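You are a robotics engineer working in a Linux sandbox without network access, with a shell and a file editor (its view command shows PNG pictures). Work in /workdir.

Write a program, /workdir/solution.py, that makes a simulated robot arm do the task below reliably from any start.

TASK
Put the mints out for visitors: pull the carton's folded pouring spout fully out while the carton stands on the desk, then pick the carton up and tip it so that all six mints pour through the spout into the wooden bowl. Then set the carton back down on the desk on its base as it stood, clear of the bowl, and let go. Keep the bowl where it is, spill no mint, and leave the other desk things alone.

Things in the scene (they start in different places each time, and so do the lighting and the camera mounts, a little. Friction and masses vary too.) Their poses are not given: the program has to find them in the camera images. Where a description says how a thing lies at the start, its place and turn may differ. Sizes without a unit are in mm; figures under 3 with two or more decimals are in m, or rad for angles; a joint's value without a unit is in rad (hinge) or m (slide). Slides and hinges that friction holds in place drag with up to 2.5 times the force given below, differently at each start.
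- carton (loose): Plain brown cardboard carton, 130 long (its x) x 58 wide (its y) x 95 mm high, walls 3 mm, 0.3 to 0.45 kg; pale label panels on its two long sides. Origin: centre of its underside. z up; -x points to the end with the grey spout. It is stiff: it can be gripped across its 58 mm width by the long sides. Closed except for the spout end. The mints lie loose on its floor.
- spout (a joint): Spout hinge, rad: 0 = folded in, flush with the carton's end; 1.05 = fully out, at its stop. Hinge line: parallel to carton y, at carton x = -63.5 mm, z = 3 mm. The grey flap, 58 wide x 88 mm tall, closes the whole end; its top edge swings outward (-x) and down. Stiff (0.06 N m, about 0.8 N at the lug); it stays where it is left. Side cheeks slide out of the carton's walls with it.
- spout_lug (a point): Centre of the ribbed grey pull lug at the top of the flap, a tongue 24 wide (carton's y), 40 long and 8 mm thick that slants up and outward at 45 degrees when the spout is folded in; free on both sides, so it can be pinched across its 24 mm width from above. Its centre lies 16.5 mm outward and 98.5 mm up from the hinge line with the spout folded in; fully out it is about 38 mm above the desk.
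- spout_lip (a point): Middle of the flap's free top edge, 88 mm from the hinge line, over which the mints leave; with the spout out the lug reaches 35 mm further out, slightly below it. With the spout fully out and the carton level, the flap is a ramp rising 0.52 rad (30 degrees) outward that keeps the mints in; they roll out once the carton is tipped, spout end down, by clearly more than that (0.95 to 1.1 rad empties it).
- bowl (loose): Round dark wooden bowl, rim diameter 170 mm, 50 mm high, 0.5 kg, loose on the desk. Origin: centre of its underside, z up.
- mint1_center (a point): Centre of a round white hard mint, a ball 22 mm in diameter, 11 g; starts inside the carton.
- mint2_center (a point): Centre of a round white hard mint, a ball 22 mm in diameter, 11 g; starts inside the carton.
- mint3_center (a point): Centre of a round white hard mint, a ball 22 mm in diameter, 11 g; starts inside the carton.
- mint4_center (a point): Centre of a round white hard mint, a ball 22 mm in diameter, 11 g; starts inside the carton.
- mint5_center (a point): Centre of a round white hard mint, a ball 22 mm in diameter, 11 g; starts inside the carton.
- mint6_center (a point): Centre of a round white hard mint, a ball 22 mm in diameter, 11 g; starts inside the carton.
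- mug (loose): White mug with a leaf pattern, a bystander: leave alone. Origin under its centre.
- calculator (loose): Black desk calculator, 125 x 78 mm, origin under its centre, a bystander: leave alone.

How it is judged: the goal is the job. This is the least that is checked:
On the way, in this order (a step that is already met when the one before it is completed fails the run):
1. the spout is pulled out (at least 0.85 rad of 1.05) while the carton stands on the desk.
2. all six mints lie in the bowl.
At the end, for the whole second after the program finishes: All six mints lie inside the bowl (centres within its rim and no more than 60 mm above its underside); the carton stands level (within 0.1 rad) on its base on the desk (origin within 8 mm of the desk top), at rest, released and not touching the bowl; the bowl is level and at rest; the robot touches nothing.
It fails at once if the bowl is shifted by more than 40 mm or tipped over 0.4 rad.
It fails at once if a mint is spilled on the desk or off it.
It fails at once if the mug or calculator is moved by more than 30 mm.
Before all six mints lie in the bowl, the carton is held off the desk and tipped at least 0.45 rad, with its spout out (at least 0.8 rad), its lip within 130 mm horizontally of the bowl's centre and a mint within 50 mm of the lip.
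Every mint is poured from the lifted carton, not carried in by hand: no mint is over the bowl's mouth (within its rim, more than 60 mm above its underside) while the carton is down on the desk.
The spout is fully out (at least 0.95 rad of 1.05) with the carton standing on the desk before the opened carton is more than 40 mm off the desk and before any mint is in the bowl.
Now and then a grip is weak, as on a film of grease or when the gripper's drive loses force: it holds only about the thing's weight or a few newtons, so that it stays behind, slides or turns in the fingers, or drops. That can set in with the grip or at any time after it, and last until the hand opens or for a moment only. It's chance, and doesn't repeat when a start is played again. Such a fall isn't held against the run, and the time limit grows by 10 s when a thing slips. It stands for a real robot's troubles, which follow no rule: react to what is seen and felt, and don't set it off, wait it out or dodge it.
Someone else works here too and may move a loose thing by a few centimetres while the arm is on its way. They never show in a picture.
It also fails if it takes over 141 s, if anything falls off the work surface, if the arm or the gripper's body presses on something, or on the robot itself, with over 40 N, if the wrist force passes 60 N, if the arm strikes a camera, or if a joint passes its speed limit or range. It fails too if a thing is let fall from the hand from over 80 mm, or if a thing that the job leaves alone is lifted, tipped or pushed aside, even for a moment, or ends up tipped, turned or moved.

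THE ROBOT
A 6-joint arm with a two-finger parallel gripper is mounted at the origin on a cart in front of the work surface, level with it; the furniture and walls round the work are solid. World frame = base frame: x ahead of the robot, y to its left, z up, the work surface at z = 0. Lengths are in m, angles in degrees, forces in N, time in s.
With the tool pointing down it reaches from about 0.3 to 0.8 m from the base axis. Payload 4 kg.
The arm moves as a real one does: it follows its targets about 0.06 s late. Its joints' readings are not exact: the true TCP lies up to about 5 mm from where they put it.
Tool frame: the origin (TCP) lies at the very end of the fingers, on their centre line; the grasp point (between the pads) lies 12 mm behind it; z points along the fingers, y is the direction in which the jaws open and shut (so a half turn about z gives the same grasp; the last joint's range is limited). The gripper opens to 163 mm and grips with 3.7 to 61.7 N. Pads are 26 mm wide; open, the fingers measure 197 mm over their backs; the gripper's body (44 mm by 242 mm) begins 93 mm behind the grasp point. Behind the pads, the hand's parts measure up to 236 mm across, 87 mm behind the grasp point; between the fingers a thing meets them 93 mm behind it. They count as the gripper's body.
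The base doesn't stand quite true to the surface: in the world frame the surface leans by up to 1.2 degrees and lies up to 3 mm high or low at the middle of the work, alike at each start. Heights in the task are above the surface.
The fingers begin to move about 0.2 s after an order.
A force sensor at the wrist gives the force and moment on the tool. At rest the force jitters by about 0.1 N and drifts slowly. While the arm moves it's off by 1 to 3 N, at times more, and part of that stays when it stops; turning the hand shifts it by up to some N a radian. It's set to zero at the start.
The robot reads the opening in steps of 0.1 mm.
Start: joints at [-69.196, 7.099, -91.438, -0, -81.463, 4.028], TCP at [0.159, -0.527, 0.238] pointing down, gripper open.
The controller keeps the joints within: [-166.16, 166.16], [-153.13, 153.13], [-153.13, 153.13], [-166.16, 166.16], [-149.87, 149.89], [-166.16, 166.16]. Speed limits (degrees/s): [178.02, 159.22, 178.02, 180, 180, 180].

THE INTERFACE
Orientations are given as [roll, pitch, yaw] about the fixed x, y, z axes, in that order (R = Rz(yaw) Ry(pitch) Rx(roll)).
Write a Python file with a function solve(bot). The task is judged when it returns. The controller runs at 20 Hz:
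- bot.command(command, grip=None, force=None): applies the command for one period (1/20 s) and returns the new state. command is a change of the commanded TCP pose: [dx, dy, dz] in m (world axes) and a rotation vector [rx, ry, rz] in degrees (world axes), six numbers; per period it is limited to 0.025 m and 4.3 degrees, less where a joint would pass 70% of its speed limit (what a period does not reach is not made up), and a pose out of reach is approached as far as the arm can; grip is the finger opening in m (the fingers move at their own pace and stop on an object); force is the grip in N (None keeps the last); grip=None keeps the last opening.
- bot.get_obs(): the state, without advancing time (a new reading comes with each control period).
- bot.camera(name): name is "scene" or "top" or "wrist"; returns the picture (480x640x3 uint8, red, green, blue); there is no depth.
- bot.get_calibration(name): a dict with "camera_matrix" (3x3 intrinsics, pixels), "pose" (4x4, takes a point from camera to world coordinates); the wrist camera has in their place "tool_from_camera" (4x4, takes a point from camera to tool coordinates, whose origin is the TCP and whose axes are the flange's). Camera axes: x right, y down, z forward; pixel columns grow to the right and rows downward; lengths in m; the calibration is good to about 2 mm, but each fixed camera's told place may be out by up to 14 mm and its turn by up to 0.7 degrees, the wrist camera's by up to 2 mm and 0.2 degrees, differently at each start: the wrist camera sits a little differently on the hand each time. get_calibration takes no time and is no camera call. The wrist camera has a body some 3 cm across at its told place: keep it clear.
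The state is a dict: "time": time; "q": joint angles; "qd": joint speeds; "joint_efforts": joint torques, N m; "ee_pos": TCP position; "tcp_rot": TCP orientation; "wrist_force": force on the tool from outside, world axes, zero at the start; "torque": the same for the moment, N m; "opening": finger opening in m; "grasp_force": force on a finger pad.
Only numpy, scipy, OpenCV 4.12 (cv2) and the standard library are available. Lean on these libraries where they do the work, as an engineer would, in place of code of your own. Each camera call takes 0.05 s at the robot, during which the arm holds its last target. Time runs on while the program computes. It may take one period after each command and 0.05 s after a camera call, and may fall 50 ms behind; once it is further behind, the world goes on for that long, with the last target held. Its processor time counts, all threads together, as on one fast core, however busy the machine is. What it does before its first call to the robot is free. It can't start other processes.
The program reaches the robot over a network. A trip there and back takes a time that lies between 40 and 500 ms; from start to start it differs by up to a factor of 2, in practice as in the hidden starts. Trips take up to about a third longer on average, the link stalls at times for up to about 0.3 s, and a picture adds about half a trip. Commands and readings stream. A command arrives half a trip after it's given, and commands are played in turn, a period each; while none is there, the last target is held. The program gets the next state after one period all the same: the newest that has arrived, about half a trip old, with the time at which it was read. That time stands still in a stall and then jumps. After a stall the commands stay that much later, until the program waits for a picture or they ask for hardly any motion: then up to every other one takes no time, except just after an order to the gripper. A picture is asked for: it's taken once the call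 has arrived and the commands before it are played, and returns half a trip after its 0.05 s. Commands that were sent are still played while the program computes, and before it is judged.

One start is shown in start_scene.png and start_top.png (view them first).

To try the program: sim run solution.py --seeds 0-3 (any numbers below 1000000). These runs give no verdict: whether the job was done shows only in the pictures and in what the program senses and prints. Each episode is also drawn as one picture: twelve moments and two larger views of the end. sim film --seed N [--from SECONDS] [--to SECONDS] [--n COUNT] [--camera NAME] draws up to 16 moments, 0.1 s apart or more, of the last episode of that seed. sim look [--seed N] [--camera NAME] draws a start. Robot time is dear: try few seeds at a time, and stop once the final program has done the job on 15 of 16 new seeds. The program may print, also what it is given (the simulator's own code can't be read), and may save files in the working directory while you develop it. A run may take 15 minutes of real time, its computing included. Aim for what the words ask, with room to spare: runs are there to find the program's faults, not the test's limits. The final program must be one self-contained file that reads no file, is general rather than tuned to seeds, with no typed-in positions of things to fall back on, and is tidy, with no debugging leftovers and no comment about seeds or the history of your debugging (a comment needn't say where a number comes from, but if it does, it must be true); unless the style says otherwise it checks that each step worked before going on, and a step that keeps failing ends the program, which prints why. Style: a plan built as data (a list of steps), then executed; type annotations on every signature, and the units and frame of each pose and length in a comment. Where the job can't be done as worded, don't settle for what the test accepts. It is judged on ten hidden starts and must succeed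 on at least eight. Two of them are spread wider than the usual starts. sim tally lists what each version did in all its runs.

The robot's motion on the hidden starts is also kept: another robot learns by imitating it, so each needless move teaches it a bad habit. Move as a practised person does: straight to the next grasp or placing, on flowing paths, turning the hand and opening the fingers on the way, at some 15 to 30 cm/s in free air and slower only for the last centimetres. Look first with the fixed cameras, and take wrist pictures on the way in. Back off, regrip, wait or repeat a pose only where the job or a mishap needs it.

View /workdir/start_scene.png

View /workdir/start_top.png

```bash
cd /workdir; ls -la; sim --help; sim run --help; sim film --help; sim look --help; nproc; python3 -V
```

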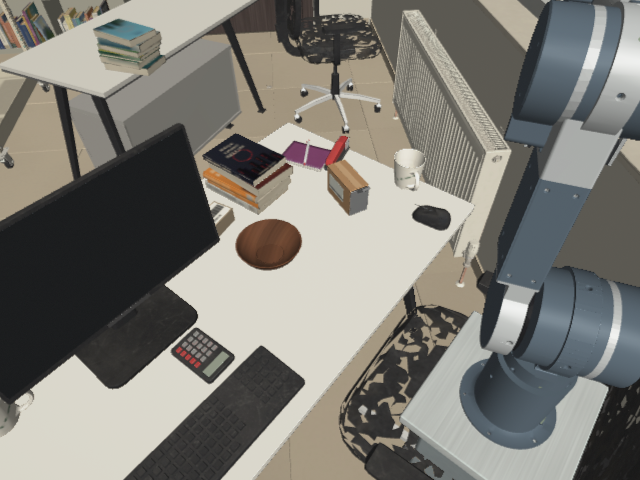

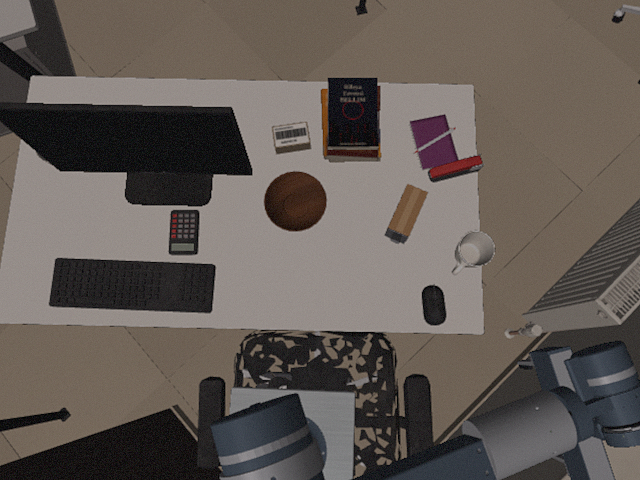

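```text
total 896
drwxr-xr-x  3 agent agent   4096 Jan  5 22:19 .
drwxr-xr-x 23 root  root    4096 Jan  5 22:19 ..
drwxr-xr-x  2 agent agent   4096 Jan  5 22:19 pics
-rw-r--r--  1 agent agent 363310 Jan  1  1970 start_scene.png
-rw-r--r--  1 agent agent 539711 Jan  1  1970 start_top.png
usage: sim [-h] {run,look,film,tally} ...

positional arguments:
  {run,look,film,tally}

options:
  -h, --help            show this help message and exit
usage: sim run [-h] [--seeds SEEDS] [--film] program

positional arguments:
  program

options:
  -h, --help     show this help message and exit
  --seeds SEEDS
  --film
usage: sim film [-h] [--seed SEED] [--from START] [--to STOP] [--n N]
                [--camera CAMERA]

options:
  -h, --help       show this help message and exit
  --seed SEED
  --from START
  --to STOP
  --n N
  --camera CAMERA
usage: sim look [-h] [--seed SEED] [--camera CAMERA]

options:
  -h, --help       show this help message and exit
  --seed SEED
  --camera CAMERA
4
Python 3.13.15
```

```bash
cd /workdir; for s in 0 1 2; do sim look --seed $s --camera top; done; sim look --seed 0 --camera wrist; sim look --seed 0; ls -la pics; sim tally; python3 -c "import cv2,scipy,matplotlib"
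```

```text
picture: /workdir/pics/look_1.png
picture: /workdir/pics/look_2.png
picture: /workdir/pics/look_3.png
picture: /workdir/pics/look_4.png
picture: /workdir/pics/look_5.png
total 2304
drwxr-xr-x 2 agent agent   4096 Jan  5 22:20 .
drwxr-xr-x 3 agent agent   4096 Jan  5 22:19 ..
-rw-r--r-- 1 agent agent 531536 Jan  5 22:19 look_1.png
-rw-r--r-- 1 agent agent 537395 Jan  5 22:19 look_2.png
-rw-r--r-- 1 agent agent 537096 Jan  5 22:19 look_3.png
-rw-r--r-- 1 agent agent 401720 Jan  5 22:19 look_4.png
-rw-r--r-- 1 agent agent 329685 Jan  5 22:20 look_5.png
no runs yet
Traceback (most recent call last):
  File "<string>", line 1, in <module>
    import cv2,scipy,matplotlib
ModuleNotFoundError: No module named 'matplotlib'
```

```bash
cd /workdir; mkdir -p data; cat > cap.py <<'E'
import numpy as np, pickle, os, time
def solve(bot):
    d={'obs':bot.get_obs()}
    for n in ('top','scene','wrist'):
        d[n]=bot.camera(n); d['c_'+n]=bot.get_calibration(n)
    key='%.5f'%d['c_top']['pose'][0][3]
    pickle.dump(d,open('data/cap_%s.pkl'%key,'wb'))
    print('KEY',key, bot.get_obs()['time'])
    if 1:
        np.set_printoptions(precision=4,suppress=True)
        print(d['obs']); 
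        for n in ('top','scene','wrist'): print(n,d['c_'+n])
E
time sim run cap.py --seeds 0-0; ls data
```

View /workdir/pics/look_4.png

```text
seed 0: ran (3.96 s)
  peaks (forces smoothed over 0.04 s; joint_speed as a share of its limit): {'wrist_N': 0.04, 'joint_speed': 0.0}
  printed:
    KEY 0.26474 2.3333
    {'time': 0.0, 'q': array([-69.1963,   7.1244, -91.5035,   0.0029, -81.463 ,   4.0272]), 'qd': array([ 0.03  , -0.0145, -0.0599, -0.0712, -0.0592, -0.01  ]), 'joint_efforts': array([ -0.0274, -37.613 ,  23.466 ,  -0.9108,  -0.0293,   0.0203]), 'ee_pos': array([ 0.1586, -0.5261,  0.2377]), 'tcp_rot': array([179.9965,   0.0909, -73.224 ]), 'wrist_force': array([0., 0., 0.]), 'torque': array([-0.    , -0.0005,  0.0003]), 'grasp_force': 0.0, 'opening': 0.163308}
    top {'camera_matrix': array([[515.9049,   0.    , 325.0978],
           [  0.    , 515.9049, 240.1277],
           [  0.    ,   0.    ,   1.    ]]), 'pose': array([[-0.0104, -0.9787,  0.205 ,  0.2647],
           [-0.9999,  0.0085, -0.01  , -0.0365],
           [ 0.008 , -0.2051, -0.9787,  1.3743],
           [ 0.    ,  0.    ,  0.    ,  1.    ]])}
    scene {'camera_matrix': array([[447.0963,   0.    , 319.7391],
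           [  0.    , 447.0963, 236.3125],
           [  0.    ,   0.    ,   1.    ]]), 'pose': array([[-0.7985, -0.4257,  0.4256,  0.0409],
           [-0.6016,  0.5884, -0.5403,  0.4919],
           [-0.0204, -0.6875, -0.7259,  0.8521],
           [ 0.    ,  0.    ,  0.    ,  1.    ]])}
    wrist {'camera_matrix': array([[369.5641,   0.    , 316.0666],
           [  0.    , 369.5641, 245.5851],
           [  0.    ,   0.    ,   1.    ]]), 'tool_from_camera': array([[ 0.0005, -0.9654, -0.2607,  0.0742],
           [ 1.    ,  0.0003,  0.0008, -0.0046],
           [-0.0007, -0.2607,  0.9654, -0.1728],
           [ 0.    ,  0.    ,  0.    ,  1.    ]])}
1 run
cap_0.26474.pkl

real	0m3.235s
user	0m0.021s
sys	0m0.004s
```

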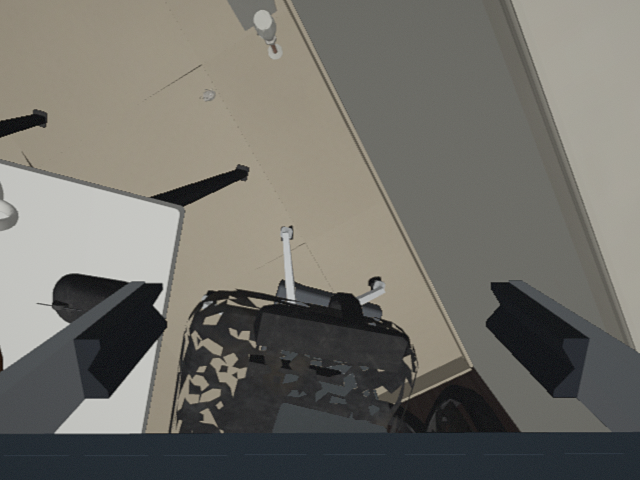

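```bash
cd /workdir; rm data/*; cat > cap.py <<'E'
import numpy as np, pickle, os, time
def solve(bot):
    d={'obs':bot.get_obs()}
    for n in ('top','scene'):
        d[n]=bot.camera(n); d['c_'+n]=bot.get_calibration(n)
    d['c_wrist']=bot.get_calibration('wrist')
    key='%.5f'%d['c_top']['pose'][0][3]
    pickle.dump(d,open('data/cap_%s.pkl'%key,'wb'))
    print('KEY',key, bot.get_obs()['time'], bot.get_obs()['ee_pos'])
E
sim run cap.py --seeds 0-23 > cap.log; grep -E "^seed|KEY" cap.log | paste - - 
python3 - <<'E'
import re,os,pickle,cv2,numpy as np
t=open('cap.log').read()
for s,k in re.findall(r'seed (\d+):.*?KEY (\S+)',t,re.S): os.rename(f'data/cap_{k}.pkl',f'data/s{s}.pkl')
D=[pickle.load(open(f'data/s{s}.pkl','rb')) for s in range(24)]
for n,(a,b,c,d) in (('top',(50,350,130,530)),('scene',(90,390,110,510))):
    ims=[x[n][a:b,c:d,::-1] for x in D]
    cv2.imwrite(f'pics/all_{n}.png',np.vstack([np.hstack(ims[i:i+4]) for i in range(0,24,4)]))
E
```

View /workdir/pics/all_top.png

View /workdir/pics/all_scene.png

```text
seed 0: ran (3.09 s)	    KEY 0.26474 1.525 [ 0.15859923 -0.52611972  0.23794277]
seed 1: ran (2.71 s)	    KEY 0.25471 1.1333 [ 0.15860464 -0.52612559  0.23794487]
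seed 2: ran (2.83 s)	    KEY 0.24768 1.3 [ 0.15860058 -0.52612405  0.23794107]
seed 3: ran (2.73 s)	    KEY 0.26206 1.2083 [ 0.15860585 -0.5261232   0.23794821]
seed 4: ran (3.07 s)	    KEY 0.25829 1.5333 [ 0.15860652 -0.52612533  0.2379489 ]
seed 5: ran (2.88 s)	    KEY 0.23391 1.35 [ 0.15859881 -0.52612245  0.23794237]
seed 6: ran (2.97 s)	    KEY 0.23824 1.4167 [ 0.15860368 -0.52612298  0.23794535]
seed 7: ran (2.53 s)	    KEY 0.25344 1.05 [ 0.15859592 -0.52612246  0.23793827]
seed 8: ran (3.3 s)	    KEY 0.23399 1.675 [ 0.15859922 -0.52612446  0.23794942]
seed 9: ran (3.14 s)	    KEY 0.23578 1.5917 [ 0.15860083 -0.52612159  0.2379431 ]
seed 10: ran (2.56 s)	    KEY 0.24842 1.075 [ 0.15860261 -0.52612695  0.23794328]
seed 11: ran (3.13 s)	    KEY 0.23202 1.4583 [ 0.15859995 -0.52612634  0.23794994]
seed 12: ran (2.73 s)	    KEY 0.23615 1.2 [ 0.1586     -0.52612258  0.23794301]
seed 13: ran (3.08 s)	    KEY 0.25998 1.4333 [ 0.15859892 -0.52612676  0.23794404]
seed 14: ran (3.01 s)	    KEY 0.23403 1.3667 [ 0.15859743 -0.52612428  0.23794561]
seed 15: ran (2.68 s)	    KEY 0.24360 1.1333 [ 0.1586     -0.52612612  0.23794373]
seed 16: ran (3.11 s)	    KEY 0.22553 1.55 [ 0.15859347 -0.52612445  0.23794337]
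seed 17: ran (3.11 s)	    KEY 0.25156 1.5333 [ 0.15859809 -0.5261207   0.23794076]
seed 18: ran (3.17 s)	    KEY 0.23204 1.575 [ 0.1585977  -0.52612426  0.2379458 ]
seed 19: ran (2.75 s)	    KEY 0.24426 1.25 [ 0.15860523 -0.52612693  0.23794843]
seed 20: ran (3.12 s)	    KEY 0.26543 1.5333 [ 0.15859849 -0.52612524  0.23794496]
seed 21: ran (3.06 s)	    KEY 0.25847 1.5083 [ 0.15860223 -0.52612175  0.23794497]
seed 22: ran (2.48 s)	    KEY 0.25596 0.9417 [ 0.15860339 -0.52611956  0.23793751]
seed 23: ran (3.03 s)	    KEY 0.24211 1.4583 [ 0.15860282 -0.52612454  0.23794336]
```

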